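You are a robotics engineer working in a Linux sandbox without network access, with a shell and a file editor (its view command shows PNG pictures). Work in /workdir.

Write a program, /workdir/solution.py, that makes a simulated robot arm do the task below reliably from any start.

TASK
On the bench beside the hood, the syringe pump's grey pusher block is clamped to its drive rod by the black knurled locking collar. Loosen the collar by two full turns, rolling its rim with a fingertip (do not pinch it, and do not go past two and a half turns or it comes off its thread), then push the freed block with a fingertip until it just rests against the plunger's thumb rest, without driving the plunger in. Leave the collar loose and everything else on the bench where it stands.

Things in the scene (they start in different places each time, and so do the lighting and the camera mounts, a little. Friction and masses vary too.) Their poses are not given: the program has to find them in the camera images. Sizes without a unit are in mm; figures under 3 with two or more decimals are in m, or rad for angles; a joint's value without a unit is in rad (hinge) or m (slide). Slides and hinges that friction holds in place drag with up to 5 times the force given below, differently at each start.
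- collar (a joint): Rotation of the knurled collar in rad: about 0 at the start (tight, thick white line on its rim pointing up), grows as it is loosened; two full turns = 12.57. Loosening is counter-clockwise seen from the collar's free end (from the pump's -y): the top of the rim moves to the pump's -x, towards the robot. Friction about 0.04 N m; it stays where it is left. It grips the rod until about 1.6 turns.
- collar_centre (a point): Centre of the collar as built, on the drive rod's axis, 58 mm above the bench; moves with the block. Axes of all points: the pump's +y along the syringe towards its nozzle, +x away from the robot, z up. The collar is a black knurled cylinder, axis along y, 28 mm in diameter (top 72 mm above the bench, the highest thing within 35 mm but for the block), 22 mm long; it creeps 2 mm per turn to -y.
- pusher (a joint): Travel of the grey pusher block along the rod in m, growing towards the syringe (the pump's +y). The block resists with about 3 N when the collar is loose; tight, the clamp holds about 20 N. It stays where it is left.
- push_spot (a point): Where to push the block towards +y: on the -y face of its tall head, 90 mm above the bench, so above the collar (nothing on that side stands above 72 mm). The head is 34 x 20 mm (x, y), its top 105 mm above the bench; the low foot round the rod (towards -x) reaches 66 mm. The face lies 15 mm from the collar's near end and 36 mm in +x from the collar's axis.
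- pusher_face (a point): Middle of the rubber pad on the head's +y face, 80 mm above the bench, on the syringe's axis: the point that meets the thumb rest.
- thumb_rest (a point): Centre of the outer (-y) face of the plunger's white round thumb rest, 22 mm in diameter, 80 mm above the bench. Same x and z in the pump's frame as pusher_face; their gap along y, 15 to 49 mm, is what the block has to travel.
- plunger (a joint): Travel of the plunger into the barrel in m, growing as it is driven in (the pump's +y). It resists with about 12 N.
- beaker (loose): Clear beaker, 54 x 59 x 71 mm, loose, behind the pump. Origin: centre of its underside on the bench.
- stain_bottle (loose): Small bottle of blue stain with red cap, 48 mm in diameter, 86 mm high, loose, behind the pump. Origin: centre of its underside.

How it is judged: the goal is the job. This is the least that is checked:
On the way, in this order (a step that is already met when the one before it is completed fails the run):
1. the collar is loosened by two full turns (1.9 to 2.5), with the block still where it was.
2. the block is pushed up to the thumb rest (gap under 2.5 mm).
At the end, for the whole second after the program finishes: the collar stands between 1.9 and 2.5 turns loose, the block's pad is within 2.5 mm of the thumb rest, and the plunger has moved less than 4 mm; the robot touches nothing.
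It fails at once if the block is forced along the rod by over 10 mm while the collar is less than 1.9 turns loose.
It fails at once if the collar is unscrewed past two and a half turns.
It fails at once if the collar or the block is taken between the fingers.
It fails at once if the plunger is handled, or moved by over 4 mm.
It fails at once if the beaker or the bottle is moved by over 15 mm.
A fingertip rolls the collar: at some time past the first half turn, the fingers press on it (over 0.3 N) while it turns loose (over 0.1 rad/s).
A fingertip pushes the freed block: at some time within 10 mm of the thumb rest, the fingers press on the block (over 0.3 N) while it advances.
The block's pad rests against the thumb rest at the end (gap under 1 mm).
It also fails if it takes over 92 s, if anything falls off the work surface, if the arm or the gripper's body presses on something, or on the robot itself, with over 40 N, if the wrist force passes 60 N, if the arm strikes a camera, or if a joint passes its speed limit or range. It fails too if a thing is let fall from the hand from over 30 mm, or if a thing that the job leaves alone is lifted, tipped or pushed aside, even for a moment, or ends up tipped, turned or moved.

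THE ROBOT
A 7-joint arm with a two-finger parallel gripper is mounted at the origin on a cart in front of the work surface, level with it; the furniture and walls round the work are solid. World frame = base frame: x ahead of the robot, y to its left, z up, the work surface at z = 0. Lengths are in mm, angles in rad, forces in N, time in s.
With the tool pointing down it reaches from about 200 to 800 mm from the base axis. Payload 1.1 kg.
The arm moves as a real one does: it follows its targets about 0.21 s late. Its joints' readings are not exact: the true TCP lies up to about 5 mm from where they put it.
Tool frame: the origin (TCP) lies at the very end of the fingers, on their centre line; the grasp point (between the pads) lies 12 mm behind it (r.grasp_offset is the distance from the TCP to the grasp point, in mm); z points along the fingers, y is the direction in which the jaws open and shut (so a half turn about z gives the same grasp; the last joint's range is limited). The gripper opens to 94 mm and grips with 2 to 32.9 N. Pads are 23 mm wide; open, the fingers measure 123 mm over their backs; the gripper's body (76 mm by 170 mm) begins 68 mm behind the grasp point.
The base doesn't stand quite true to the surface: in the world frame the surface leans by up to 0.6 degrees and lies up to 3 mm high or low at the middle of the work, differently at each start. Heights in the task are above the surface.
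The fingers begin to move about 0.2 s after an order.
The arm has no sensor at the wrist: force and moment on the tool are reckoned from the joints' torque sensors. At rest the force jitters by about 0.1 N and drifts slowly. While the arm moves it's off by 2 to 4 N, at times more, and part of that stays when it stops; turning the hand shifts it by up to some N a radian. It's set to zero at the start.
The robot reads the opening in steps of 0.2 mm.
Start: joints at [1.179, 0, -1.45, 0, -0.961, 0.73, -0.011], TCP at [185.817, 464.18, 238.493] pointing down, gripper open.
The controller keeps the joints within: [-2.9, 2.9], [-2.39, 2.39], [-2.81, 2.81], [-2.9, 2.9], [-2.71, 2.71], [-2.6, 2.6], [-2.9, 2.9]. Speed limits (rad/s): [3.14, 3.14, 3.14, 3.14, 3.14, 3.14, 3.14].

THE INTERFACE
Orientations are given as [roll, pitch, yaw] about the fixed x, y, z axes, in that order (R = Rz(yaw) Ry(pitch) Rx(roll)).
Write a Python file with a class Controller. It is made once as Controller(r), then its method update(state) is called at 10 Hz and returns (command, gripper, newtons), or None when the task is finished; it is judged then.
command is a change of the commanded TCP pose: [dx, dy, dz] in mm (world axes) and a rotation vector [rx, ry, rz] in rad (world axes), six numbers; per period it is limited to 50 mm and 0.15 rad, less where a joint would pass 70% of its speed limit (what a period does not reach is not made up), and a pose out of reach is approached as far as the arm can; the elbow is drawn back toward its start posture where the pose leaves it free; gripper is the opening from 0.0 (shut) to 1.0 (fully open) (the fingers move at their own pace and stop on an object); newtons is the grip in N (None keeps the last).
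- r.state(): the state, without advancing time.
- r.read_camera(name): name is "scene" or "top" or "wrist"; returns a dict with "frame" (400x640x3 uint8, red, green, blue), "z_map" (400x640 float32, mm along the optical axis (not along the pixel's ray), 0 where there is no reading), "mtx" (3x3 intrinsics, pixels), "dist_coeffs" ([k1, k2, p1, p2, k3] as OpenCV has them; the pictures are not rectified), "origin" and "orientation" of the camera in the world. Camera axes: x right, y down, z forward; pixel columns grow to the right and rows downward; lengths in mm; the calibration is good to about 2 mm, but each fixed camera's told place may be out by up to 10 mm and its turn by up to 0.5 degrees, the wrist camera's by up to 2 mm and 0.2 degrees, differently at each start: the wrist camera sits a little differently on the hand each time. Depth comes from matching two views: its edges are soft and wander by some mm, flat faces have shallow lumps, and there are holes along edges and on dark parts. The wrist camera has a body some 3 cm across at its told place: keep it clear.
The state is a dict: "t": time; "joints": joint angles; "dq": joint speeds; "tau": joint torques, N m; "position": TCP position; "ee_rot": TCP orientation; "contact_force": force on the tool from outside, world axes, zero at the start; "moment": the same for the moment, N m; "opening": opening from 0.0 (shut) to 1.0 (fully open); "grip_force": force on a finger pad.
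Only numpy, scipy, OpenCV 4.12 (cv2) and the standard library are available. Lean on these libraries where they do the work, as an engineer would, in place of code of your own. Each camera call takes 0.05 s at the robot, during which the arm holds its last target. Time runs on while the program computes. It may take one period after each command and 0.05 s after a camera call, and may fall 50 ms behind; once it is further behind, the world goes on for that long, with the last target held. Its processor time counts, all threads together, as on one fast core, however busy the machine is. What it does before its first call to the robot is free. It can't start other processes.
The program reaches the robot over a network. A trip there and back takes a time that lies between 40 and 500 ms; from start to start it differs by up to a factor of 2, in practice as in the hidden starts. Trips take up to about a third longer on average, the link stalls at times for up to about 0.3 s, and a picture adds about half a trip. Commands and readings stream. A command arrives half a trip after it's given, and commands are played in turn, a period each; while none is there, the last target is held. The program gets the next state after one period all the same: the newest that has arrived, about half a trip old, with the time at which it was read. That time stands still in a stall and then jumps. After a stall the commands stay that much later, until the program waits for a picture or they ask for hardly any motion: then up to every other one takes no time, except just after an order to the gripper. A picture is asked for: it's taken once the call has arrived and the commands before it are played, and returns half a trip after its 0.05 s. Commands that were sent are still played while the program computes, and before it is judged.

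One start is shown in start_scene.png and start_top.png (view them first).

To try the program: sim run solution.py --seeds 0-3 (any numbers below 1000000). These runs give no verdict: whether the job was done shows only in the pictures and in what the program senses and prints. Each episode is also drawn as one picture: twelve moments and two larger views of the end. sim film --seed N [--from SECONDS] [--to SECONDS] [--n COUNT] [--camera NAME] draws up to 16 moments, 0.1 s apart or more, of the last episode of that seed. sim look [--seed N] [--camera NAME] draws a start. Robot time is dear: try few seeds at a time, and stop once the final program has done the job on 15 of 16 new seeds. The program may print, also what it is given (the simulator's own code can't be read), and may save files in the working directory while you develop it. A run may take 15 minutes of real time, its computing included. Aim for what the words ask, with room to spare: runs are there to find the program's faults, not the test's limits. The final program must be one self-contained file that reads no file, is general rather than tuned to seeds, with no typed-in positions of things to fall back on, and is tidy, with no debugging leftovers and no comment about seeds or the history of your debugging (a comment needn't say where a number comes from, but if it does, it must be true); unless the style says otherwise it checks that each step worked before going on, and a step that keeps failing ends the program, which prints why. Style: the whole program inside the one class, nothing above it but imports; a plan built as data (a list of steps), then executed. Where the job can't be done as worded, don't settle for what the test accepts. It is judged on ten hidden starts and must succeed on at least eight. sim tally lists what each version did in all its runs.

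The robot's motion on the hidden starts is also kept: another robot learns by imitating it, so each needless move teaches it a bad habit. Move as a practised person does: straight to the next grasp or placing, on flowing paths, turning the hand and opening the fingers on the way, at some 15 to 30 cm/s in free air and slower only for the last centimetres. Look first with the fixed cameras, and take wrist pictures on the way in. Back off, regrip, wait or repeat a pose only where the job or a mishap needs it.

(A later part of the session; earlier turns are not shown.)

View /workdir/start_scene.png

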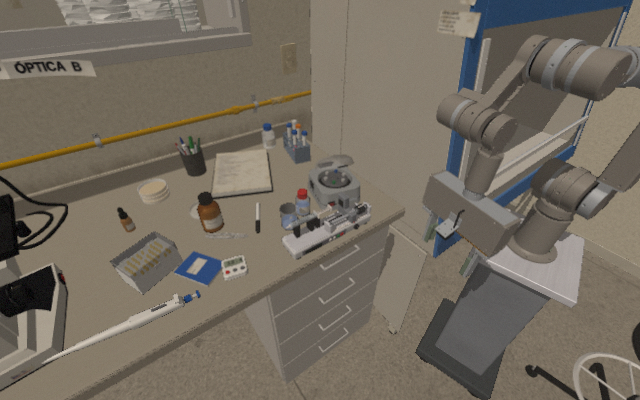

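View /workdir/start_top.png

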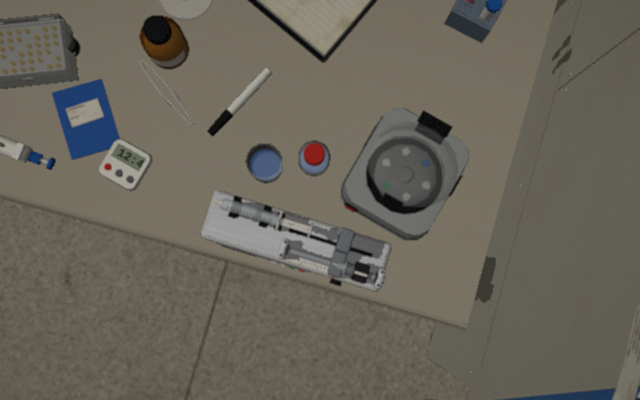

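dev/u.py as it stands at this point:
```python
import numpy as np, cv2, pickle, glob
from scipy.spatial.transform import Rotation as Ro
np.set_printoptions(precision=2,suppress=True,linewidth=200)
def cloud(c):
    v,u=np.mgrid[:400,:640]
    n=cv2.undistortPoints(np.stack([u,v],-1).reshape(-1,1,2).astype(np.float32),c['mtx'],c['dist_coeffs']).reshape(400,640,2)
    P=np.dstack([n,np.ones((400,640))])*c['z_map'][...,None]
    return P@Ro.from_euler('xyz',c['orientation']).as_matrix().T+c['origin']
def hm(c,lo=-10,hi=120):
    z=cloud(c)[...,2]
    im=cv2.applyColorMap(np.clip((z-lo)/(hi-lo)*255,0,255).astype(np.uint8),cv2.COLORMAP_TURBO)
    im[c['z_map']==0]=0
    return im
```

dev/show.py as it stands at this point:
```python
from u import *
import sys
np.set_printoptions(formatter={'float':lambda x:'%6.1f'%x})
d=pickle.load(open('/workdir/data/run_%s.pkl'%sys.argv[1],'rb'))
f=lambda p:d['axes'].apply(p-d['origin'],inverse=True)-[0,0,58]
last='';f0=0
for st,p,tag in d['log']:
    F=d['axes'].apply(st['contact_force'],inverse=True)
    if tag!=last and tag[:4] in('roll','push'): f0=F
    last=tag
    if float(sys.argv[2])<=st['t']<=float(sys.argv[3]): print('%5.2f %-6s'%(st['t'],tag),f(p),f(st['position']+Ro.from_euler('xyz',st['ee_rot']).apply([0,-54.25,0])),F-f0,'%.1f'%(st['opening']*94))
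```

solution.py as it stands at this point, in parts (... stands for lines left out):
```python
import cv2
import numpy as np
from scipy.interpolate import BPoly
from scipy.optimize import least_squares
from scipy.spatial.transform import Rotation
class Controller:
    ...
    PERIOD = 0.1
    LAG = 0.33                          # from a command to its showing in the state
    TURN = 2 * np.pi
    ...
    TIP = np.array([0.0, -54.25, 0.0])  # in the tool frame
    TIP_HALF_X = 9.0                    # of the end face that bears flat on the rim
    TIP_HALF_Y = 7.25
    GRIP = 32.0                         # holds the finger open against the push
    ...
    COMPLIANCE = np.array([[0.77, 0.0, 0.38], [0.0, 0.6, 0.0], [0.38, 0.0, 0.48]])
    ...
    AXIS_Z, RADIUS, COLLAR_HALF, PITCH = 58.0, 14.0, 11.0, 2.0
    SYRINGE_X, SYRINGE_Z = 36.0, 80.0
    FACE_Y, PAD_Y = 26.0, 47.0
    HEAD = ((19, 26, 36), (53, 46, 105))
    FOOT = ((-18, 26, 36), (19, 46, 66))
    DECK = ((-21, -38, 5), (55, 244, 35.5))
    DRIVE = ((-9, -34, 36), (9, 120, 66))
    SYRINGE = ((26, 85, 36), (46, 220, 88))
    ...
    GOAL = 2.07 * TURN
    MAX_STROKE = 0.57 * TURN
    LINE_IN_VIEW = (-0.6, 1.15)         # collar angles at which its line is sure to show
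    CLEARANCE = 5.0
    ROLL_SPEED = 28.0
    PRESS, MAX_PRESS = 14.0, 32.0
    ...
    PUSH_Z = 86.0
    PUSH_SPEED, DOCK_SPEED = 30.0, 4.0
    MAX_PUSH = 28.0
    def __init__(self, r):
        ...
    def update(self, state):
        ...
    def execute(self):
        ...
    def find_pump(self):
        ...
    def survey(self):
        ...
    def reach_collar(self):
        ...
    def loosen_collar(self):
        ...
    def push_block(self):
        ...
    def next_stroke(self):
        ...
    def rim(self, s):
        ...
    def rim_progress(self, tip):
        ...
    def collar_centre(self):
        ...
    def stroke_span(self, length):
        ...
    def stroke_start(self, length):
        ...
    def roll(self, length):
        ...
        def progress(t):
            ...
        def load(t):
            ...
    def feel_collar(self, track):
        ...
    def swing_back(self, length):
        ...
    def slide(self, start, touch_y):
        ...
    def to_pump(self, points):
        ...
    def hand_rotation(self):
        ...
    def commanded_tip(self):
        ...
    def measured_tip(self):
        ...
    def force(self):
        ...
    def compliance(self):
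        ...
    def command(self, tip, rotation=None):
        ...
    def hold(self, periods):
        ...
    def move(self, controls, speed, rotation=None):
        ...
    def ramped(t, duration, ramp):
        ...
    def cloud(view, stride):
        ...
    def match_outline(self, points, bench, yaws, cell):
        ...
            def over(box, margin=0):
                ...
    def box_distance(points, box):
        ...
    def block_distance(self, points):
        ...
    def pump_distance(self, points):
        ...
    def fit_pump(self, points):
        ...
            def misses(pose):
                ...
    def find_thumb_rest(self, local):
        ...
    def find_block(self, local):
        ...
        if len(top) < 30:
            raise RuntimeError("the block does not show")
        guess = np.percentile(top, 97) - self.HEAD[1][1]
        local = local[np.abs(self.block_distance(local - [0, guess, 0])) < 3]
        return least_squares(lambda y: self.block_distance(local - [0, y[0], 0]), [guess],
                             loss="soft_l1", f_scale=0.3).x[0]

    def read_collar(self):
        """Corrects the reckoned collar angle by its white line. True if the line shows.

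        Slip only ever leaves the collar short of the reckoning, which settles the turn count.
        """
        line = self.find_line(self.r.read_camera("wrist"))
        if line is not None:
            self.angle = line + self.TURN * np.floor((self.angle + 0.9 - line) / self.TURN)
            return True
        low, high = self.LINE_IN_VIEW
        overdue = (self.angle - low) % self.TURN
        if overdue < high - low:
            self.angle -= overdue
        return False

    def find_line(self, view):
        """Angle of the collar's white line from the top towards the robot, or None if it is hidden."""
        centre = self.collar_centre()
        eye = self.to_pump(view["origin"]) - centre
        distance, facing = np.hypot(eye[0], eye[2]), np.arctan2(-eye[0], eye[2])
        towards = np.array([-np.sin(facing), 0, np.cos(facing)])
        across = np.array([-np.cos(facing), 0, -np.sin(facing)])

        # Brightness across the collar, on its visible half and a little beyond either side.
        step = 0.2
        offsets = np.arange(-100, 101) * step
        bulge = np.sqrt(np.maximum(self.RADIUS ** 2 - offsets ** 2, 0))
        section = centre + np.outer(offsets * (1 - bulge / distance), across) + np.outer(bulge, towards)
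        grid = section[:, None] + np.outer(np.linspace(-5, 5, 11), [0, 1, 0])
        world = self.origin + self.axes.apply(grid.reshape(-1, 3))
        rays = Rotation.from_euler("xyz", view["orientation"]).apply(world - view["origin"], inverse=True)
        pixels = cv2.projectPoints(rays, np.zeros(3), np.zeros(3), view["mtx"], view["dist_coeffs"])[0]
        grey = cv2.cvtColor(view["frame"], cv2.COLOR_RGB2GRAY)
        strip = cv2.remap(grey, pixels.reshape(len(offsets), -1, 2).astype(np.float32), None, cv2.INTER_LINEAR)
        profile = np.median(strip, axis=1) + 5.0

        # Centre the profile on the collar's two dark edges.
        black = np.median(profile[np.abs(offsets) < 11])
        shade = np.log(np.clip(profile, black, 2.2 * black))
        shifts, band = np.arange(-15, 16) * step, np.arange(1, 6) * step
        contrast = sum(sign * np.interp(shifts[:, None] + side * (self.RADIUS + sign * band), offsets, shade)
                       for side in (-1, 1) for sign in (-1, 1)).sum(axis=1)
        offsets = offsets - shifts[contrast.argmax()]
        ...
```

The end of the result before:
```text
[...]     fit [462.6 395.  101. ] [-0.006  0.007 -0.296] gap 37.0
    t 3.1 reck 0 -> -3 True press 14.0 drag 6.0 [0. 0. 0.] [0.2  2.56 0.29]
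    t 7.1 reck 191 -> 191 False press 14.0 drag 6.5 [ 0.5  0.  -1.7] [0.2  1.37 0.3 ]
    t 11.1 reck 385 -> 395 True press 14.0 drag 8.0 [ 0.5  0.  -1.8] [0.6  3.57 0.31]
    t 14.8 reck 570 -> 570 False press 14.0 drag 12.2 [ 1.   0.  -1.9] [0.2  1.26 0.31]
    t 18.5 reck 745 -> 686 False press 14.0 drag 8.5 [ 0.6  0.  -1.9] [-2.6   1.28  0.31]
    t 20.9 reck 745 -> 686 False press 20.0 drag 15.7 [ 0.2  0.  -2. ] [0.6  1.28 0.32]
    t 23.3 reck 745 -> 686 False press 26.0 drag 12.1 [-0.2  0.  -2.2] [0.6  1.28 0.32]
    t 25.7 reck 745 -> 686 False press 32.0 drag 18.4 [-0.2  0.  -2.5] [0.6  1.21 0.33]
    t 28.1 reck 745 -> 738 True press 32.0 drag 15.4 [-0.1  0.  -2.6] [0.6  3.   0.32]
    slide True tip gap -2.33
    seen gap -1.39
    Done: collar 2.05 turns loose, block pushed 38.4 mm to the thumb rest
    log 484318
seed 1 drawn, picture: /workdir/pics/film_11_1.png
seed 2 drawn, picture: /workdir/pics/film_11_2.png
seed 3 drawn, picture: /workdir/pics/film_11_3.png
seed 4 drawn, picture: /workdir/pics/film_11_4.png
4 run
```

```bash
cd /workdir/dev; cat > col.py <<'E'
from u import *
import sys
rows=[]
for k in sys.argv[1:]:
    d=pickle.load(open('/workdir/data/run_%s.pkl'%k,'rb'))
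    ims=[cv2.resize((255*(p['view']['frame'][165:265,375:485,::-1]/255.)**.7).astype(np.uint8),None,fx=2.15,fy=2.15,interpolation=cv2.INTER_CUBIC) for p in d['pics'][2:-1]][:8]
    rows.append(ims)
n=max(map(len,rows))
cv2.imwrite('../a.png',np.vstack([np.hstack(r+[r[0]*0]*(n-len(r))) for r in rows]))
E
python3 col.py 484912 459698 462136 484318; python3 show.py 484318 14.5 34;  python3 show.py 484912 7 11; python3 show.py 484912 18 30
```

View /workdir/a.png

```text
14.58 back   [  25.2   -3.2    9.5] [  -9.5   -1.3   20.1] [   0.1    0.2    0.7] 94.0
14.68 back   [  25.2   -3.2    9.5] [   0.8   -2.9   21.0] [   0.2    0.5    0.0] 94.0
14.78 roll4  [  23.2   -3.2    8.0] [  12.5   -2.9   19.2] [   0.0    0.0    0.0] 94.0
15.12 roll4  [  21.2   -3.2    6.5] [  24.6   -4.0   10.5] [   1.0   -0.8   -0.5] 94.0
15.22 roll4  [  19.2   -3.8    5.3] [  24.7   -3.1   10.6] [   0.7   -0.5   -0.8] 94.0
15.32 roll4  [  17.0   -4.2    4.3] [  25.2   -2.5   10.8] [   0.8   -0.7   -1.2] 94.0
15.43 roll4  [  14.6   -4.4    3.6] [  25.8   -1.8   10.6] [   0.4   -0.4    0.3] 94.0
15.52 roll4  [  12.0   -4.4    3.1] [  25.0   -3.1    7.4] [   1.0   -0.4   -0.7] 94.0
15.62 roll4  [   8.8   -4.4    2.9] [  23.7   -4.1    4.8] [   3.5    0.5    2.5] 94.0
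15.72 roll4  [   7.5   -5.0    3.1] [  22.3   -3.6    5.5] [   9.9   -1.8    2.0] 94.0
15.82 roll4  [   5.3   -5.9    3.2] [  21.2   -3.4    6.2] [  11.0   -3.2    4.6] 94.0
15.93 roll4  [   3.0   -7.1    3.2] [  20.5   -3.0    7.2] [  13.2   -3.4    7.0] 94.0
15.98 roll4  [   0.9   -8.2    2.8] [  19.7   -2.9    7.8] [  12.7   -4.0    7.4] 94.0
16.12 roll4  [  -0.8   -9.3    2.4] [  17.8   -2.9    9.3] [  12.0   -5.1   10.5] 94.0
16.22 roll4  [  -3.4   -9.8    2.2] [  16.2   -3.0   10.1] [  10.1   -5.7   11.5] 94.0
16.31 roll4  [  -6.4  -10.4    2.0] [  14.5   -3.1   11.0] [   8.6   -6.0   12.9] 94.0
16.41 roll4  [  -9.3  -10.7    1.9] [  12.4   -3.2   12.3] [   4.9   -4.3   15.5] 94.0
16.52 roll4  [ -12.1  -10.5    2.1] [   9.0   -3.4   12.5] [   3.2   -0.6   16.6] 94.0
16.62 roll4  [ -14.8  -10.3    2.4] [   5.8   -3.4   12.2] [   3.0    0.5   16.6] 94.0
16.73 roll4  [ -17.5  -10.1    2.7] [   3.0   -3.5   12.2] [   4.4   -0.1   17.5] 94.0
16.82 roll4  [ -19.8  -10.1    2.6] [   0.1   -3.5   12.3] [   3.6   -0.3   16.9] 94.0
16.90 roll4  [ -21.4  -10.5    1.8] [  -2.1   -3.6   12.3] [   2.8   -1.0   16.4] 94.0
17.02 roll4  [ -22.5  -10.7    0.8] [  -5.5   -3.6   12.3] [   2.6   -1.2   16.4] 94.0
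17.12 roll4  [ -23.2  -10.7   -0.3] [  -8.2   -3.6   12.3] [   1.5   -0.7   16.7] 94.0
17.22 roll4  [ -23.6  -10.7   -1.1] [ -10.9   -3.7   12.0] [   0.7   -1.2   17.0] 94.0
17.32 roll4  [ -23.2  -10.3   -1.2] [ -15.1   -4.3    9.1] [  -2.8    2.1   13.5] 94.0
17.43 roll4  [ -20.0   -7.5    2.5] [ -18.6   -4.9    6.6] [  -2.7    4.1    8.1] 94.0
17.51 roll4  [ -18.1   -4.9    5.7] [ -21.2   -5.8    4.5] [  -4.2    3.8    6.5] 94.0
17.62 roll4  [ -18.1   -3.4    7.3] [ -22.2   -6.1    3.2] [  -3.9    5.1    5.0] 94.0
17.73 back   [ -18.9   -3.5   10.0] [ -22.2   -6.2    3.2] [  -3.8    5.1    4.1] 94.0
17.80 back   [ -15.3   -3.8   17.3] [ -22.2   -6.1    4.3] [  -3.6    4.6    0.5] 94.0
17.92 back   [  -4.2   -4.0   21.2] [ -21.8   -5.6    5.2] [  -4.6    2.6   -1.4] 94.0
18.02 back   [   7.7   -4.1   21.5] [ -20.7   -4.5    7.3] [  -2.4    0.1   -1.4] 94.0
18.12 back   [  19.2   -4.1   18.4] [ -17.5   -2.5   12.9] [   1.8    1.3   -0.4] 94.0
18.22 back   [  24.8   -4.1   12.3] [ -14.6   -0.6   18.4] [  -0.1   -0.3   -1.1] 94.0
18.32 back   [  24.9   -4.1    9.5] [  -6.6   -1.2   21.2] [   0.8   -0.0   -1.2] 94.0
18.43 back   [  24.9   -4.1    9.5] [   5.8   -2.5   20.3] [   0.7    0.4   -0.4] 94.0
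18.52 roll5  [  22.9   -3.8    8.0] [  16.5   -3.3   16.8] [   0.0    0.0    0.0] 94.0
18.81 roll5  [  20.9   -3.8    6.5] [  24.1   -4.7   10.5] [  -2.1    0.1    0.3] 94.0
18.91 roll5  [  18.1   -4.7    4.7] [  24.6   -4.2   10.6] [  -2.0   -0.1    0.7] 94.0
19.01 roll5  [  15.2   -5.5    3.0] [  25.1   -3.6   10.7] [  -1.7   -0.2    0.4] 94.0
19.10 roll5  [  12.2   -6.1    1.5] [  25.7   -3.0   10.9] [  -1.5   -0.4    0.3] 94.0
19.20 roll5  [   9.0   -6.7    0.2] [  25.1   -3.9    7.8] [  -1.2    0.5    0.2] 94.0
19.31 roll5  [   5.4   -7.2   -0.9] [  23.4   -4.8    4.5] [   3.5    0.4    4.4] 94.0
19.39 roll5  [   4.4   -7.8   -0.7] [  22.7   -4.9    4.9] [   7.5    0.4    3.6] 94.0
19.51 roll5  [   3.0   -8.7   -0.3] [  22.1   -4.9    4.8] [  12.1    0.7    5.3] 94.0
19.61 roll5  [   1.2   -9.4   -0.1] [  21.4   -4.9    5.1] [  14.7    1.1    7.4] 94.0
19.71 roll5  [  -0.3  -10.0    0.1] [  20.3   -4.9    5.9] [  15.1    0.4    9.9] 94.0
19.80 roll5  [  -1.5  -10.4    0.0] [  19.9   -4.8    7.1] [  14.7    0.6   10.8] 94.0
19.91 roll5  [  -3.1  -10.5   -0.1] [  18.7   -4.8    8.3] [  13.5    0.3   13.8] 94.0
19.98 roll5  [  -4.5  -10.5   -0.4] [  17.6   -4.8    9.1] [  12.6    0.4   14.9] 94.0
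20.10 roll5  [  -0.1   -8.6    3.3] [  15.9   -4.8   10.0] [  11.3   -0.9   16.2] 94.0
20.21 roll5  [   4.7   -6.3    7.7] [  14.2   -4.8   10.8] [   9.8   -1.2   19.3] 94.0
20.30 roll5  [   7.7   -4.2   11.5] [  12.8   -4.7   11.9] [   7.5   -3.3   23.9] 94.0
20.41 back   [   6.3   -4.2   16.4] [  11.8   -4.8   12.2] [   5.8   -1.1   23.5] 94.0
20.50 back   [  15.5   -4.1   21.9] [  10.3   -5.0   12.8] [   3.1    3.0   10.9] 94.0
20.60 back   [  24.3   -4.1   14.5] [   9.8   -4.9   13.1] [   2.8    1.7    5.0] 94.0
20.70 back   [  24.4   -4.1    9.3] [   8.2   -5.8   13.3] [  -0.4    2.0   -0.2] 94.0
20.81 back   [  24.4   -4.1    9.3] [   7.9   -4.1   16.7] [  -1.4    0.6    1.0] 94.0
20.91 roll6  [  22.4   -3.8    7.8] [  13.4   -3.1   17.7] [   0.0    0.0    0.0] 94.0
21.17 roll6  [  20.4   -3.8    6.4] [  22.2   -4.8    9.9] [  -2.2   -0.3    0.2] 94.0
21.28 roll6  [  16.8   -5.0    4.0] [  23.4   -4.2   10.0] [  -1.6   -0.6    0.3] 94.0
21.38 roll6  [  12.9   -5.9    2.0] [  24.0   -3.6   10.1] [  -1.7   -0.8   -0.1] 94.0
21.48 roll6  [   8.8   -6.5    0.3] [  24.6   -2.8   10.1] [  -1.0   -0.1    0.7] 94.0
21.57 roll6  [   4.4   -6.9   -1.1] [  23.7   -4.2    6.2] [  -1.1    0.6    1.9] 94.0
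21.67 roll6  [  -0.7   -7.4   -2.3] [  22.9   -4.3    4.9] [   5.2    1.0    6.6] 94.0
21.78 roll6  [  -2.0   -8.2   -2.6] [  21.4   -4.1    5.3] [  14.0   -1.5    7.8] 94.0
21.88 roll6  [  -3.8   -9.6   -3.0] [  20.5   -4.1    5.7] [  16.7   -2.4   11.1] 94.0
21.96 roll6  [  -5.5  -11.3   -3.6] [  19.8   -3.9    6.7] [  19.7   -3.5   13.8] 94.0
22.08 roll6  [  -6.3  -12.7   -4.0] [  17.7   -3.7    8.5] [  20.3   -5.2   19.9] 94.0
22.18 roll6  [  -6.3  -13.7   -4.1] [  15.8   -3.7    9.6] [  18.2   -5.7   23.2] 94.0
22.27 roll6  [  -6.9  -14.0   -4.0] [  14.1   -3.8   10.5] [  15.6   -4.2   25.5] 94.0
22.38 roll6  [  -7.3  -14.0   -3.7] [  12.4   -3.9   11.9] [  10.3   -1.7   27.8] 94.0
22.47 roll6  [  -1.3  -11.0    1.3] [   9.1   -4.0   12.1] [   5.7   -1.6   29.0] 94.0
22.58 roll6  [   4.1   -7.6    6.7] [   5.7   -4.0   11.7] [   4.0   -1.9   30.3] 94.0
22.68 roll6  [   7.2   -4.4   11.2] [   5.2   -4.0   11.8] [   4.1   -1.2   28.6] 94.0
22.78 back   [   5.8   -4.3   16.1] [   5.0   -4.1   12.1] [   3.9    0.8   18.4] 94.0
22.88 back   [  15.0   -4.2   21.8] [   4.9   -4.1   12.4] [   5.0   -0.4   12.1] 94.0
22.98 back   [  23.9   -4.1   14.4] [   4.9   -3.9   12.7] [   4.6   -2.0    5.7] 94.0
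23.08 back   [  24.0   -4.1    9.2] [   4.4   -4.1   13.5] [   2.5    0.1   -0.5] 94.0
23.18 back   [  24.0   -4.1    9.2] [   6.2   -3.3   16.5] [   1.0   -0.3   -0.5] 94.0
23.28 roll7  [  22.0   -3.8    7.7] [  13.8   -3.2   17.3] [   0.0    0.0    0.0] 94.0
23.56 roll7  [  20.0   -3.8    6.2] [  22.1   -4.9    9.5] [   0.3   -0.6   -1.4] 94.0
23.66 roll7  [  15.7   -5.3    3.3] [  22.9   -4.4    9.6] [  -0.2   -1.0   -2.3] 94.0
23.76 roll7  [  11.1   -6.6    0.6] [  23.4   -3.7    9.8] [  -0.4   -1.3   -2.2] 94.0
23.87 roll7  [   6.3   -7.6   -1.9] [  24.3   -2.8    9.9] [  -0.1   -0.9   -1.6] 94.0
23.96 roll7  [   1.3   -8.6   -4.1] [  23.5   -4.0    6.2] [   0.2   -0.6    0.1] 94.0
24.05 roll7  [  -4.2   -9.6   -6.2] [  22.3   -3.8    5.0] [   8.0   -2.3    4.9] 94.0
24.16 roll7  [  -5.1  -10.4   -6.4] [  21.5   -3.9    5.1] [  13.7   -2.5    5.9] 94.0
24.27 roll7  [  -6.2  -11.7   -6.7] [  21.3   -3.9    5.2] [  20.0   -2.5    8.6] 94.0
24.36 roll7  [  -7.4  -13.3   -7.2] [  20.6   -3.9    5.5] [  23.3   -2.8   11.7] 94.0
24.46 roll7  [  -7.8  -14.5   -7.5] [  19.3   -3.8    6.7] [  23.8   -2.4   14.8] 94.0
24.57 roll7  [  -7.6  -15.3   -7.5] [  18.0   -3.8    7.9] [  22.7   -3.3   19.2] 94.0
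24.67 roll7  [  -8.6  -15.5   -7.7] [  16.7   -3.9    8.9] [  19.5   -1.3   21.0] 94.0
24.77 roll7  [  -9.8  -15.5   -7.9] [  15.6   -4.1    9.6] [  17.8   -0.1   23.1] 94.0
24.87 roll7  [  -3.9  -12.1   -2.2] [  14.9   -4.2   10.0] [  15.8    1.1   23.3] 94.0
24.96 roll7  [   2.3   -8.1    4.6] [  14.4   -4.2   10.3] [  14.6    1.0   24.3] 94.0
25.07 roll7  [   6.7   -4.5   10.7] [  13.3   -4.0   10.8] [  12.7   -1.7   26.5] 94.0
25.17 back   [   5.3   -4.4   15.7] [  12.8   -4.1   11.9] [  10.2   -0.5   22.1] 94.0
25.27 back   [  14.7   -4.2   21.5] [   8.2   -4.1   12.5] [   2.0    0.8   12.7] 94.0
25.35 back   [  23.9   -4.1   14.1] [   8.0   -4.0   12.8] [   2.6   -1.6    4.8] 94.0
25.47 back   [  24.0   -4.1    8.9] [   7.0   -4.9   13.3] [   0.0   -1.3   -3.5] 94.0
25.56 back   [  24.0   -4.1    8.9] [   7.4   -4.3   15.9] [  -0.0   -0.4   -3.3] 94.0
25.67 roll8  [  22.0   -3.8    7.4] [  13.6   -3.2   16.8] [   0.0    0.0    0.0] 94.0
25.96 roll8  [  20.0   -3.8    5.9] [  22.3   -5.0    9.1] [   0.3    0.3    1.5] 94.0
25.98 roll8  [  15.6   -5.2    3.0] [  22.6   -4.9    9.1] [   0.2    0.3    1.4] 94.0
26.14 roll8  [  10.8   -6.4    0.5] [  23.5   -4.0    9.3] [   0.5    0.7    1.3] 94.0
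26.26 roll8  [   5.8   -7.2   -1.7] [  24.0   -3.5    9.4] [   0.7    0.2    0.8] 94.0
26.36 roll8  [   0.4   -7.8   -3.5] [  24.5   -3.0    8.9] [   0.1    0.3    0.6] 94.0
26.44 roll8  [  -5.7   -8.4   -5.1] [  23.4   -4.2    5.3] [   1.9    0.7    4.1] 94.0
26.54 roll8  [  -7.0   -9.4   -5.6] [  22.1   -3.7    4.9] [  10.7   -3.3    6.2] 94.0
26.65 roll8  [  -8.7  -11.0   -6.4] [  21.6   -3.8    5.1] [  17.5   -3.6    8.6] 94.0
26.76 roll8  [ -10.8  -13.4   -7.9] [  20.7   -3.7    5.6] [  21.8   -4.4   13.1] 94.0
26.85 roll8  [ -11.8  -15.5   -9.2] [  19.0   -3.4    6.8] [  23.4   -5.0   17.6] 94.0
26.95 roll8  [ -11.6  -17.2  -10.0] [  16.9   -3.4    8.7] [  20.3   -7.6   24.5] 94.0
27.05 roll8  [ -12.3  -18.2  -10.3] [  14.6   -3.4   10.0] [  16.3   -8.0   29.9] 94.0
27.15 roll8  [ -12.7  -18.7  -10.2] [  12.6   -3.4   11.5] [  11.7   -7.3   38.0] 94.0
27.26 roll8  [  -4.6  -14.7   -3.2] [   6.7   -3.6   11.6] [   3.6   -6.1   41.5] 94.0
27.35 roll8  [   2.5   -9.6    4.2] [   4.2   -3.6   11.3] [   3.7   -3.7   40.5] 94.0
27.45 roll8  [   6.7   -4.7   10.4] [   4.1   -3.7   11.2] [   5.0   -2.0   41.3] 94.0
27.55 back   [   5.3   -4.5   15.5] [   4.0   -3.8   11.3] [   5.5   -0.8   39.7] 94.0
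27.66 back   [  14.6   -4.2   21.4] [   3.4   -3.8   12.0] [   4.1    0.4   25.2] 94.0
27.75 back   [  23.9   -4.1   14.1] [   3.2   -3.7   12.3] [   3.6   -2.8   17.2] 94.0
27.86 back   [  24.1   -4.1    8.8] [   3.2   -3.5   12.7] [   2.7   -4.8    8.6] 94.0
27.96 back   [  24.1   -4.1    8.8] [   3.2   -3.1   13.7] [  -0.6   -1.2    0.7] 94.0
28.06 back   [  25.7   -2.0   12.1] [   8.1   -2.7   17.0] [  -1.2   -1.3    0.1] 94.0
28.41 back   [  29.2    3.4   19.8] [  22.2   -4.9    9.0] [   0.4   -2.5    0.2] 94.0
28.51 back   [  32.3    9.9   26.5] [  22.8   -4.6    9.1] [   0.6   -3.0   -0.2] 94.0
28.61 back   [  33.0   13.7   28.0] [  23.8   -3.4   10.3] [  -0.2   -3.6   -0.1] 94.0
28.70 push   [  33.0   16.7   28.0] [  25.4   -1.3   12.8] [   0.0    0.0    0.0] 94.0
28.80 push   [  33.0   19.7   28.0] [  28.2    2.2   18.1] [  -0.2    1.1   -0.7] 94.0
28.89 push   [  33.0   22.7   28.0] [  31.7    6.7   23.5] [  -1.3   -0.2   -0.0] 94.0
28.98 push   [  33.0   25.7   28.0] [  34.7   10.1   26.8] [  -2.4    1.8    0.2] 94.0
29.11 push   [  33.0   28.7   28.0] [  36.2   13.6   28.1] [  -1.1    3.8   -0.1] 94.0
29.20 push   [  33.0   31.7   28.0] [  35.5   16.9   28.4] [  -1.1    2.8   -0.9] 94.0
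29.30 push   [  33.0   34.7   28.0] [  34.8   19.0   28.5] [   1.3   -4.6    1.6] 94.0
29.40 push   [  33.0   37.7   28.0] [  34.8   19.3   28.5] [   0.3   -9.2    3.2] 93.8
29.51 push   [  33.0   40.7   28.0] [  34.8   21.7   28.6] [   0.3  -10.4    3.0] 93.8
29.61 push   [  33.0   43.7   28.0] [  34.8   24.5   28.5] [  -0.4  -10.3    3.2] 93.8
29.70 push   [  33.0   46.7   28.0] [  34.8   27.2   28.5] [  -0.3  -10.9    2.6] 93.8
29.81 push   [  33.0   49.8   28.0] [  34.8   30.5   28.5] [  -0.2  -10.4    2.5] 93.8
29.91 push   [  33.0   52.4   28.0] [  34.9   33.5   28.5] [   0.6  -11.2    3.3] 93.8
30.01 push   [  33.0   54.7   28.0] [  34.9   36.5   28.6] [   0.8  -10.9    3.4] 93.8
30.10 push   [  33.0   56.6   28.0] [  34.9   39.2   28.5] [   0.4  -10.1    3.9] 93.8
30.21 push   [  33.0   58.2   28.0] [  34.9   42.4   28.5] [   0.4   -9.8    3.9] 93.8
30.31 push   [  33.0   59.4   28.0] [  34.9   45.1   28.5] [   1.2   -9.2    3.3] 93.8
30.41 push   [  33.0   60.3   28.0] [  34.9   47.6   28.5] [   0.9   -8.9    2.6] 93.8
30.51 push   [  33.0   60.9   28.0] [  35.0   49.7   28.5] [   0.6   -8.3    2.9] 93.8
30.61 push   [  33.0   61.4   28.0] [  35.0   51.4   28.5] [   0.1   -7.7    3.2] 93.8
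30.71 push   [  33.0   61.8   28.0] [  35.0   52.8   28.5] [   0.6   -7.3    2.8] 93.8
30.81 push   [  33.0   62.2   28.0] [  35.0   53.9   28.5] [   0.4   -7.4    3.0] 93.8
30.89 push   [  33.0   62.6   28.0] [  35.0   54.6   28.5] [   0.3   -7.4    2.5] 93.8
31.00 push   [  33.0   63.0   28.0] [  35.0   55.2   28.5] [  -0.1   -7.9    2.4] 93.8
31.11 push   [  33.0   63.4   28.0] [  35.0   55.7   28.5] [   0.3   -7.7    2.2] 93.8
31.21 push   [  33.0   63.8   28.0] [  35.0   56.1   28.5] [   0.1   -7.8    2.1] 93.8
31.30 push   [  33.0   64.2   28.0] [  35.0   56.5   28.5] [   0.2   -7.9    2.1] 93.8
31.40 push   [  33.0   64.6   28.0] [  35.0   56.9   28.5] [   0.3   -8.3    2.2] 93.8
31.51 push   [  33.0   65.0   28.0] [  35.0   57.3   28.5] [  -0.0   -8.7    2.5] 93.8
31.59 push   [  33.0   65.4   28.0] [  35.0   57.6   28.5] [   0.1   -9.0    2.3] 93.8
31.71 push   [  33.0   65.8   28.0] [  35.0   58.0   28.5] [   0.4   -9.6    2.8] 93.8
31.80 push   [  33.0   66.2   28.0] [  35.0   58.1   28.5] [   0.4  -10.4    2.8] 93.8
31.90 out    [  33.2   63.8   28.1] [  35.0   58.1   28.5] [   0.7  -11.6    3.4] 93.8
32.01 out    [  33.9   56.7   28.6] [  35.0   58.2   28.6] [   0.6  -12.6    4.0] 93.8
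32.09 out    [  34.8   49.1   35.3] [  35.0   58.2   28.5] [  -0.5  -12.9    4.6] 93.8
32.21 out    [  34.9   48.0   46.6] [  35.0   58.1   28.5] [  -0.5  -13.4    4.6] 93.8
32.30 out    [  35.0   48.0   58.0] [  35.0   58.1   28.5] [  -0.4  -13.5    4.4] 93.8
32.40 out    [  35.0   48.1   69.0] [  34.9   58.1   28.6] [   4.3   -6.5   -4.8] 93.8
32.51 out    [  35.0   48.1   76.1] [  34.1   57.8   32.9] [  -1.7    2.1   -4.2] 94.0
32.61 out    [  35.0   48.1   78.5] [  32.9   54.3   40.3] [  -0.6    2.7   -2.1] 94.0
32.70 out    [  35.0   48.1   78.5] [  32.4   50.4   48.5] [  -1.3    2.8   -0.3] 94.0
32.81 out    [  35.0   48.1   78.5] [  33.9   49.6   61.9] [  -1.7    2.2   -0.3] 94.0
32.90 out    [  35.0   48.1   78.5] [  34.8   49.5   71.0] [  -1.8    1.2    0.3] 94.0
 7.19 roll2  [  19.9   -1.1    6.1] [  22.9   -1.6    9.3] [  -0.2   -1.8   -0.4] 94.0
 7.29 roll2  [  17.9   -1.6    4.8] [  23.5   -1.1    9.4] [  -0.5   -2.2   -0.2] 94.0
 7.39 roll2  [  15.9   -2.1    3.7] [  24.1   -0.4    9.6] [  -0.6   -2.7   -0.1] 94.0
 7.49 roll2  [  13.8   -2.5    2.7] [  24.6   -0.0    9.0] [  -1.4   -1.9    0.4] 94.0
 7.60 roll2  [  11.6   -2.8    1.8] [  23.2   -1.8    5.1] [  -0.8   -1.5    0.1] 94.0
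 7.69 roll2  [   9.1   -3.1    1.3] [  22.3   -2.2    4.6] [   3.1   -0.6    1.2] 94.0
 7.79 roll2  [   8.2   -3.5    1.8] [  21.4   -2.2    5.0] [   8.4   -0.5    1.2] 94.0
 7.90 roll2  [   6.6   -4.1    2.6] [  20.9   -2.2    5.3] [  10.7   -1.2    2.6] 94.0
 7.99 roll2  [   4.8   -4.6    3.6] [  20.3   -2.2    5.8] [  12.7   -1.9    4.5] 94.0
 8.09 roll2  [   3.0   -5.0    4.2] [  19.6   -2.2    6.6] [  12.3   -2.1    5.8] 94.0
 8.19 roll2  [   1.4   -5.3    4.6] [  18.8   -2.1    7.9] [  12.6   -2.3    7.1] 94.0
 8.30 roll2  [  -0.8   -5.6    4.6] [  17.5   -2.1    9.4] [  10.8   -3.2    8.2] 94.0
 8.39 roll2  [  -4.2   -5.8    4.3] [  16.1   -2.1   10.5] [   9.5   -3.4    9.3] 94.0
 8.49 roll2  [  -7.6   -6.0    4.0] [  14.1   -2.2   11.5] [   8.4   -3.0   10.6] 94.0
 8.58 roll2  [ -11.2   -6.2    3.7] [  12.1   -2.2   12.3] [   7.1   -3.3   12.1] 94.0
 8.69 roll2  [ -14.5   -6.2    3.5] [   8.8   -2.3   13.5] [   3.0   -2.7   15.3] 94.0
 8.79 roll2  [ -17.7   -6.2    3.5] [   4.8   -2.3   13.4] [   2.2   -1.8   16.0] 94.0
 8.89 roll2  [ -20.7   -6.1    3.6] [   1.2   -2.4   13.2] [   1.6   -2.6   17.2] 94.0
 9.00 roll2  [ -22.4   -6.4    3.2] [  -2.4   -2.4   13.1] [   1.8   -2.7   15.9] 94.0
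 9.09 roll2  [ -23.6   -6.8    2.3] [  -5.3   -2.4   13.2] [   3.4   -3.4   13.2] 94.0
 9.19 roll2  [ -24.3   -6.9    1.3] [  -8.4   -2.5   13.1] [   2.5   -3.6   15.6] 94.0
 9.29 roll2  [ -24.6   -6.8    0.2] [ -10.7   -2.5   13.1] [   1.5   -3.0   17.4] 94.0
 9.40 roll2  [ -24.7   -6.7   -0.9] [ -12.8   -2.6   12.7] [  -0.8   -2.8   18.5] 94.0
 9.49 roll2  [ -24.5   -6.5   -1.6] [ -15.0   -3.0   10.7] [  -0.6   -1.0   14.0] 94.0
 9.59 roll2  [ -23.9   -5.7   -0.8] [ -18.0   -3.1    9.1] [  -4.8   -0.1   14.5] 94.0
 9.69 roll2  [ -21.6   -3.1    3.2] [ -20.4   -3.5    6.9] [  -5.5    1.5   11.2] 94.0
 9.79 roll2  [ -21.2   -1.6    5.5] [ -22.5   -3.9    5.5] [  -9.8    0.1    9.8] 94.0
 9.89 roll2  [ -22.2   -1.1    6.1] [ -22.8   -4.0    5.3] [  -9.1   -0.2    8.6] 94.0
 9.99 back   [ -22.9   -1.2    9.0] [ -23.0   -4.2    5.4] [  -8.6    0.3    6.0] 94.0
10.09 back   [ -19.4   -1.6   16.9] [ -22.9   -4.1    6.1] [  -8.0   -1.2    3.6] 94.0
10.18 back   [  -7.8   -1.9   21.5] [ -23.1   -3.9    6.5] [  -5.7   -1.8    2.0] 94.0
10.29 back   [   4.8   -2.1   22.1] [ -22.8   -3.5    8.3] [  -2.1   -2.6   -0.7] 94.0
10.39 back   [  17.0   -2.1   19.3] [ -20.8   -1.0   14.1] [  -1.0   -2.6   -0.3] 94.0
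10.49 back   [  23.3   -2.1   13.3] [ -16.3    1.2   19.7] [  -1.0   -0.3    1.3] 94.0
10.59 back   [  23.5   -2.1   10.3] [  -6.7    0.1   21.5] [  -1.1   -1.1   -0.7] 94.0
10.69 back   [  23.5   -2.1   10.3] [   6.0   -0.6   20.3] [  -1.0   -1.6   -1.3] 94.0
10.78 roll3  [  21.5   -2.3    8.8] [  15.4   -1.2   16.7] [   0.0    0.0    0.0] 94.0
18.11 back   [  28.9    3.4   20.4] [  22.2   -4.7   11.0] [  -0.5    0.6    0.7] 94.0
18.20 back   [  32.3   10.0   26.7] [  22.8   -4.2   11.4] [  -0.2   -0.4    0.8] 94.0
18.31 back   [  33.0   13.7   28.0] [  25.1   -1.6   14.2] [   0.3   -1.5   -0.0] 94.0
18.42 push   [  33.0   16.8   28.0] [  28.6    2.2   19.6] [   0.0    0.0    0.0] 94.0
18.51 push   [  33.0   19.8   28.0] [  32.5    6.5   24.4] [  -0.3   -0.1   -0.5] 94.0
18.61 push   [  33.0   22.8   28.0] [  35.7    9.8   27.3] [   1.0    0.2   -0.8] 94.0
18.72 push   [  33.0   25.8   28.0] [  36.5   13.0   28.2] [   2.1   -0.9   -0.9] 94.0
18.81 push   [  33.0   28.7   28.0] [  35.5   16.6   28.4] [   2.5   -0.5   -1.2] 94.0
18.92 push   [  33.0   31.3   28.0] [  34.6   19.7   28.6] [   4.3   -7.0    2.0] 94.0
19.01 push   [  33.0   33.9   28.0] [  34.7   19.7   28.6] [   3.3  -13.0    4.5] 93.8
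19.11 push   [  33.0   36.4   28.0] [  34.6   20.9   28.6] [   3.1  -14.5    4.8] 93.8
19.21 push   [  33.0   38.5   28.0] [  34.6   23.1   28.6] [   2.9  -14.2    5.4] 93.8
19.31 push   [  33.0   40.4   28.0] [  34.7   25.7   28.6] [   3.8  -13.7    5.1] 93.8
19.42 push   [  33.0   41.9   28.0] [  34.7   28.4   28.7] [   4.0  -13.7    4.6] 93.8
19.51 push   [  33.0   43.1   28.0] [  34.7   30.5   28.6] [   3.9  -14.2    5.1] 93.8
19.61 push   [  33.0   44.1   28.0] [  34.7   32.6   28.6] [   3.4  -14.0    5.0] 93.8
19.71 push   [  33.0   44.9   28.0] [  34.7   34.3   28.6] [   2.6  -14.2    5.0] 93.8
19.82 push   [  33.0   45.4   28.0] [  34.8   35.9   28.6] [   2.4  -14.4    4.6] 93.8
19.91 push   [  33.0   45.9   28.0] [  34.8   37.0   28.6] [   2.8  -14.5    4.5] 93.8
20.01 push   [  33.0   46.3   28.0] [  34.7   37.9   28.6] [   2.7  -14.5    4.3] 93.8
20.11 push   [  33.0   46.7   28.0] [  34.8   38.6   28.6] [   2.5  -14.5    4.1] 93.8
20.20 push   [  33.0   47.1   28.0] [  34.8   39.2   28.7] [   2.3  -14.3    4.5] 93.8
20.31 push   [  33.0   47.5   28.0] [  34.8   39.7   28.7] [   2.3  -14.4    3.8] 93.8
20.41 push   [  33.0   47.9   28.0] [  34.8   40.1   28.6] [   2.4  -14.2    3.7] 93.8
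20.51 push   [  33.0   48.3   28.0] [  34.8   40.5   28.7] [   2.6  -14.4    3.7] 93.8
20.61 push   [  33.0   48.7   28.0] [  34.8   40.9   28.6] [   2.8  -14.7    4.0] 93.8
20.72 push   [  33.0   49.1   28.0] [  34.8   41.3   28.6] [   2.7  -15.1    4.6] 93.8
20.81 push   [  33.0   49.5   28.0] [  34.8   41.7   28.7] [   2.7  -15.4    4.7] 93.8
20.91 push   [  33.0   49.9   28.0] [  34.8   42.1   28.7] [   2.4  -15.2    4.2] 93.8
21.02 push   [  33.0   50.3   28.0] [  34.8   42.5   28.6] [   2.7  -15.2    4.5] 93.8
21.10 push   [  33.0   50.7   28.0] [  34.8   42.9   28.6] [   2.8  -15.4    4.4] 93.8
21.21 push   [  33.0   51.1   28.0] [  34.8   43.3   28.6] [   3.3  -15.4    4.3] 93.8
21.31 push   [  33.0   51.5   28.0] [  34.8   43.7   28.6] [   3.0  -15.0    4.4] 93.8
21.41 push   [  33.0   51.9   28.0] [  34.8   43.8   28.6] [   3.3  -16.1    4.9] 93.8
21.52 push   [  33.0   52.3   28.0] [  34.8   43.8   28.6] [   3.1  -17.0    5.5] 93.8
21.61 out    [  33.2   49.9   28.1] [  34.8   43.9   28.6] [   3.4  -17.8    6.0] 93.8
21.71 out    [  33.8   42.8   28.6] [  34.8   43.9   28.6] [   2.6  -18.1    6.2] 93.8
21.81 out    [  34.5   34.9   35.2] [  34.8   43.9   28.6] [   2.8  -18.3    6.4] 93.8
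21.91 out    [  34.7   33.8   46.6] [  34.8   43.9   28.7] [   2.7  -18.2    6.3] 93.8
22.01 out    [  34.7   33.8   58.0] [  34.7   43.9   28.7] [   6.5  -14.1    0.6] 93.8
22.11 out    [  34.7   33.9   69.1] [  34.2   43.4   30.8] [   2.2   -1.9   -1.4] 94.0
22.21 out    [  34.8   33.9   76.2] [  33.8   41.9   38.7] [   2.2   -0.7   -1.1] 94.0
22.31 out    [  34.8   33.9   78.6] [  32.2   36.8   46.5] [   2.1   -0.4   -1.3] 94.0
22.41 out    [  34.8   33.9   78.6] [  33.5   35.6   58.9] [   1.7    0.3   -0.4] 94.0
22.52 out    [  34.8   33.9   78.6] [  34.7   35.3   70.4] [   1.4    0.2    0.8] 94.0
22.61 out    [  34.8   33.9   78.6] [  35.0   35.0   75.8] [   0.4    1.5    0.5] 94.0
```

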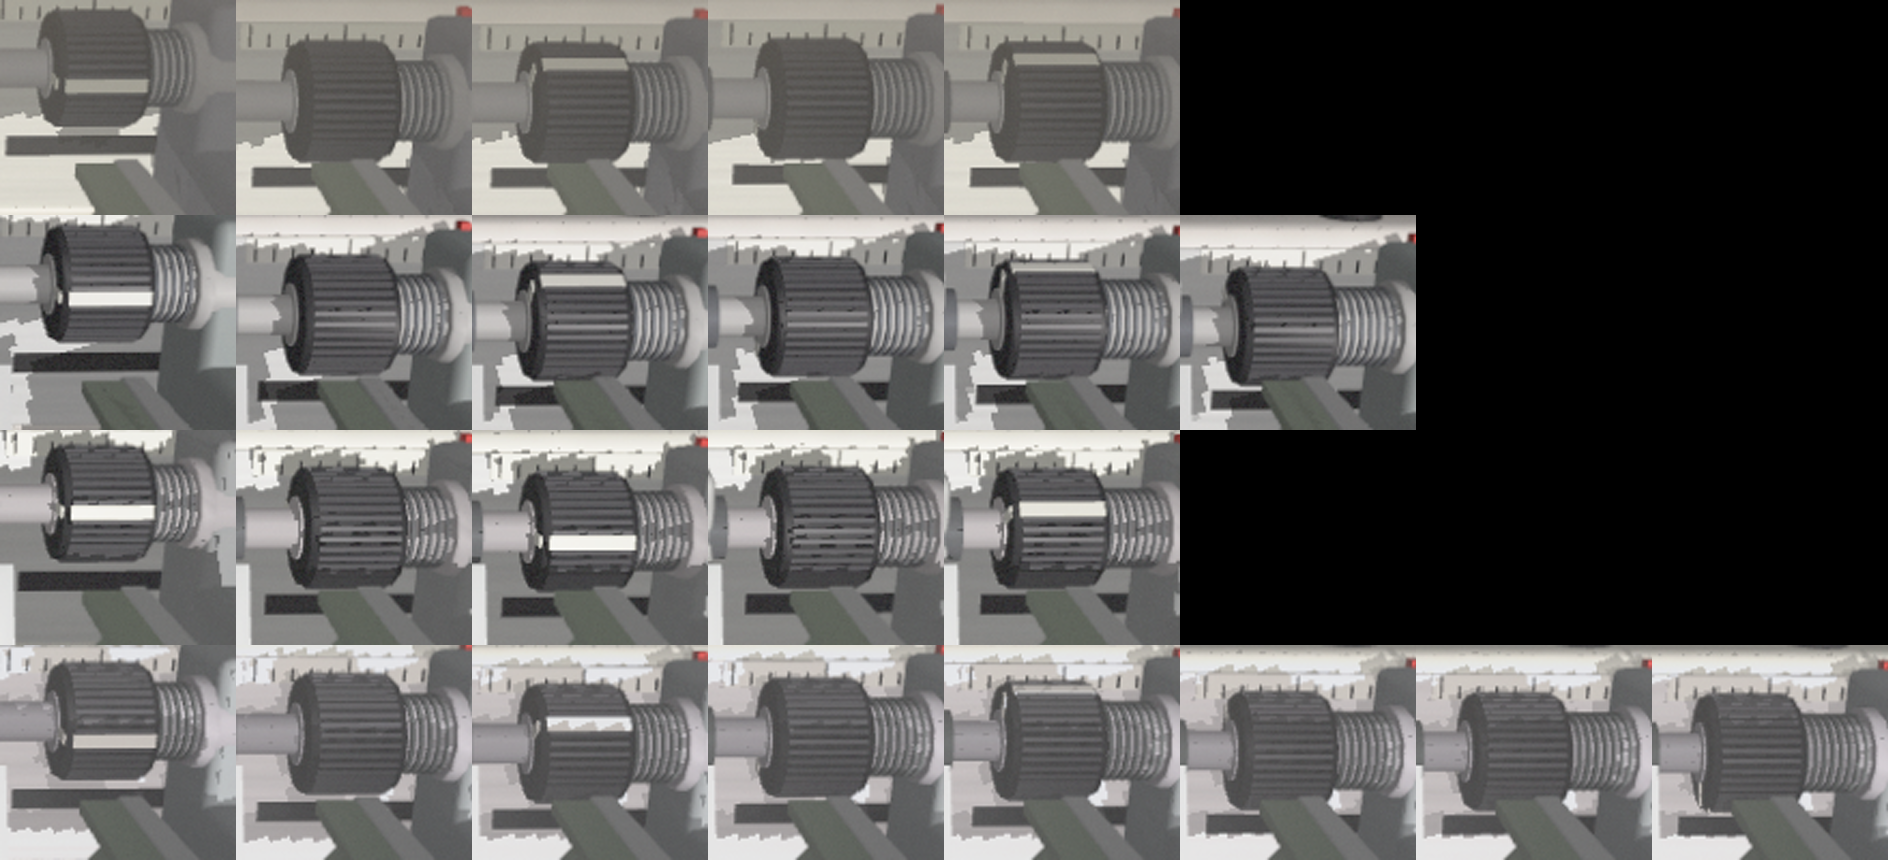

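```bash
cd /workdir; python3 - <<'E'
s=open('solution.py').read()
a=s.index("    def read_collar(self):")
s=s[:a]+'''    def read_collar(self):
        """Corrects the reckoned collar angle by its white line. True if the line shows.

        Slip only ever leaves the collar short of the reckoning, which settles the turn count.
        """
        line = self.find_line(self.r.read_camera("wrist"))
        if line is None:
            return False
        self.angle = self.sighted = line + self.TURN * np.floor((self.angle + 1.3 - line) / self.TURN)
        return True

    def find_line(self, view):
        """Angle of the collar's white line from the top towards the robot, or None if it is hidden."""
        centre = self.collar_centre()
        eye = self.to_pump(view["origin"]) - centre

        # Unroll the side of the rim that faces the camera, a degree to a row.
        angles = np.arctan2(-eye[0], eye[2]) + np.radians(np.arange(-68, 69))
        a, y = np.meshgrid(angles, np.linspace(-5, 5, 11), indexing="ij")
        rim = centre + np.dstack([-self.RADIUS * np.sin(a), y, self.RADIUS * np.cos(a)]).reshape(-1, 3)
        rays = Rotation.from_euler("xyz", view["orientation"]).apply(
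            self.origin + self.axes.apply(rim) - view["origin"], inverse=True)
        pixels = cv2.projectPoints(rays, np.zeros(3), np.zeros(3), view["mtx"], view["dist_coeffs"])[0]
        grey = cv2.cvtColor(view["frame"], cv2.COLOR_RGB2GRAY)
        strip = cv2.remap(grey, pixels.reshape(*a.shape, 2).astype(np.float32), None, cv2.INTER_LINEAR)
        profile = np.median(strip, axis=1) + 5.0

        # Unlike a glint on the knurls, the line is bright right across its width, and dark beside it.
        rows = np.arange(5, len(profile) - 5)
        inward = np.where(rows < len(profile) / 2, 1, -1)
        across = profile[rows[:, None] + np.arange(-5, 6)].min(axis=1)
        beside = profile[rows[:, None] + np.outer(inward, np.arange(11, 24))].mean(axis=1)
        contrast = across / np.maximum(beside, np.median(profile))
        self.dbg = (0, contrast.max())
        if contrast.max() < 1.45:
            return None
        return angles[rows[contrast > (1 + contrast.max()) / 2]].mean()
'''
open('solution.py','w').write(s)
E
cd dev; cat > cal.py <<'E'
from u import *
import sys; sys.path.insert(0,'..')
from solution import Controller
for f in sorted(glob.glob('../data/run_*')):
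    d=pickle.load(open(f,'rb'));c=Controller(None);c.origin=d['origin'];c.axes=d['axes'];c.felt=d['felt'];print(f)
    ps=[p for p in d['pics'][2:-1]];tot=0
    for i,p in enumerate(ps):
        c.angle=p['angle'];l=c.find_line(p['view']);out=[]
        if i:
            T=[];F=[]
            for st,_,_ in d['log']:
                if ps[i-1]['t']<=st['t']<=p['t']: c.state=st;T.append(c.measured_tip());F.append(c.force())
            F=np.array(F)-np.mean(F[2:5],0);S=np.array([c.rim_progress(t) for t in T]);N=np.array([F[k]@c.rim(s)[1] for k,s in enumerate(S)]);H=np.array([(T[k]-c.rim(s)[0])@c.rim(s)[1] for k,s in enumerate(S)]);D=np.array([-F[k]@c.rim(s)[2] for k,s in enumerate(S)])
            for th in (3,5):
                s=S[(N>th)&(H<2)];out+=[s[0],s[-1],np.degrees((s[-1]-s[0])/14)]
            tot+=out[2];out.append(np.median(D[N>5]))
        else: tot=np.degrees(l)
        print('  ',None if l is None else round(np.degrees(l)),'%.2f'%c.dbg[1],'reck %.0f'%((tot+90)%360-90),np.array(out))
        if l is not None: tot=np.degrees(l)
E
python3 cal.py
```

```text
../data/run_459698.pkl
   2 3.20 reck 2 []
   None 1.14 reck 212 [-25.58  25.7  209.89 -25.58  25.7  209.89   2.64]
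   59 2.98 reck 61 [-25.47  25.64 209.19 -25.47  25.77 209.7    5.36]
   None 1.18 reck 245 [-23.92  21.53 186.01 -23.92  17.6  169.9    4.81]
   78 2.33 reck 78 [-24.19  22.77 192.17 -24.19  22.68 191.8    5.17]
   None 1.06 reck 151 [-24.29  -6.52  72.69 -24.29  -6.52  72.69   3.93]
../data/run_462136.pkl
   7 3.52 reck 7 []
   None 1.02 reck 168 [-22.9   16.3  160.4  -22.33  16.3  158.06   2.89]
   9 3.86 reck 10 [-25.51  23.95 202.45 -24.39  23.95 197.85   4.25]
   None 1.03 reck 217 [-25.62  25.38 208.72 -24.99  26.49 210.71   3.05]
   36 3.28 reck 20 [-24.69  15.11 162.88 -24.69  15.11 162.88   5.62]
../data/run_478025.pkl
   -5 2.89 reck -5 []
   None 0.98 reck 171 [-23.55  19.35 175.57 -23.55  19.35 175.59   3.46]
   20 3.23 reck 14 [-24.76  24.75 202.66 -24.76  21.29 188.5    3.69]
   None 0.98 reck 215 [-23.97  23.75 195.33 -23.97  12.84 150.68   5.05]
   26 3.10 reck 37 [-22.66  21.66 181.39 -22.66  17.36 163.8    3.19]
../data/run_484318.pkl
   -2 2.57 reck -2 []
   None 1.00 reck 190 [-23.96  23.1  192.58 -23.96  15.95 163.33   2.65]
   38 2.70 reck 32 [-24.91  24.23 201.08 -24.91  24.23 201.08   3.43]
   None 0.99 reck 238 [-23.26  25.66 200.18 -23.26  21.44 182.93   5.46]
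   77 2.03 reck 69 [-23.39  23.33 191.2  -23.39  25.17 198.73   2.48]
   None 1.16 reck 136 [-24.08  -9.83  58.3  -24.08 -10.29  56.4    2.81]
   None 1.16 reck 214 [-24.13  -5.    78.32 -24.13  -5.    78.32   5.4 ]
   None 1.16 reck -82 [-23.81  -8.09  64.36 -23.81  -8.09  64.36   3.32]
   21 2.79 reck 2 [-23.81  -3.3   83.94 -23.81  -3.3   83.94   2.88]
../data/run_484912.pkl
   0 2.06 reck -0 []
   None 1.05 reck 211 [-26.57  25.2  211.86 -26.57  25.2  211.86   4.32]
   58 2.03 reck 53 [-25.6   23.7  201.78 -24.96  23.7  199.14   3.27]
   None 1.03 reck 240 [-24.17  20.12 181.26 -24.17  21.71 187.76   3.55]
   64 2.00 reck 61 [-24.56  19.71 181.16 -23.16  20.53 178.77   4.35]
```

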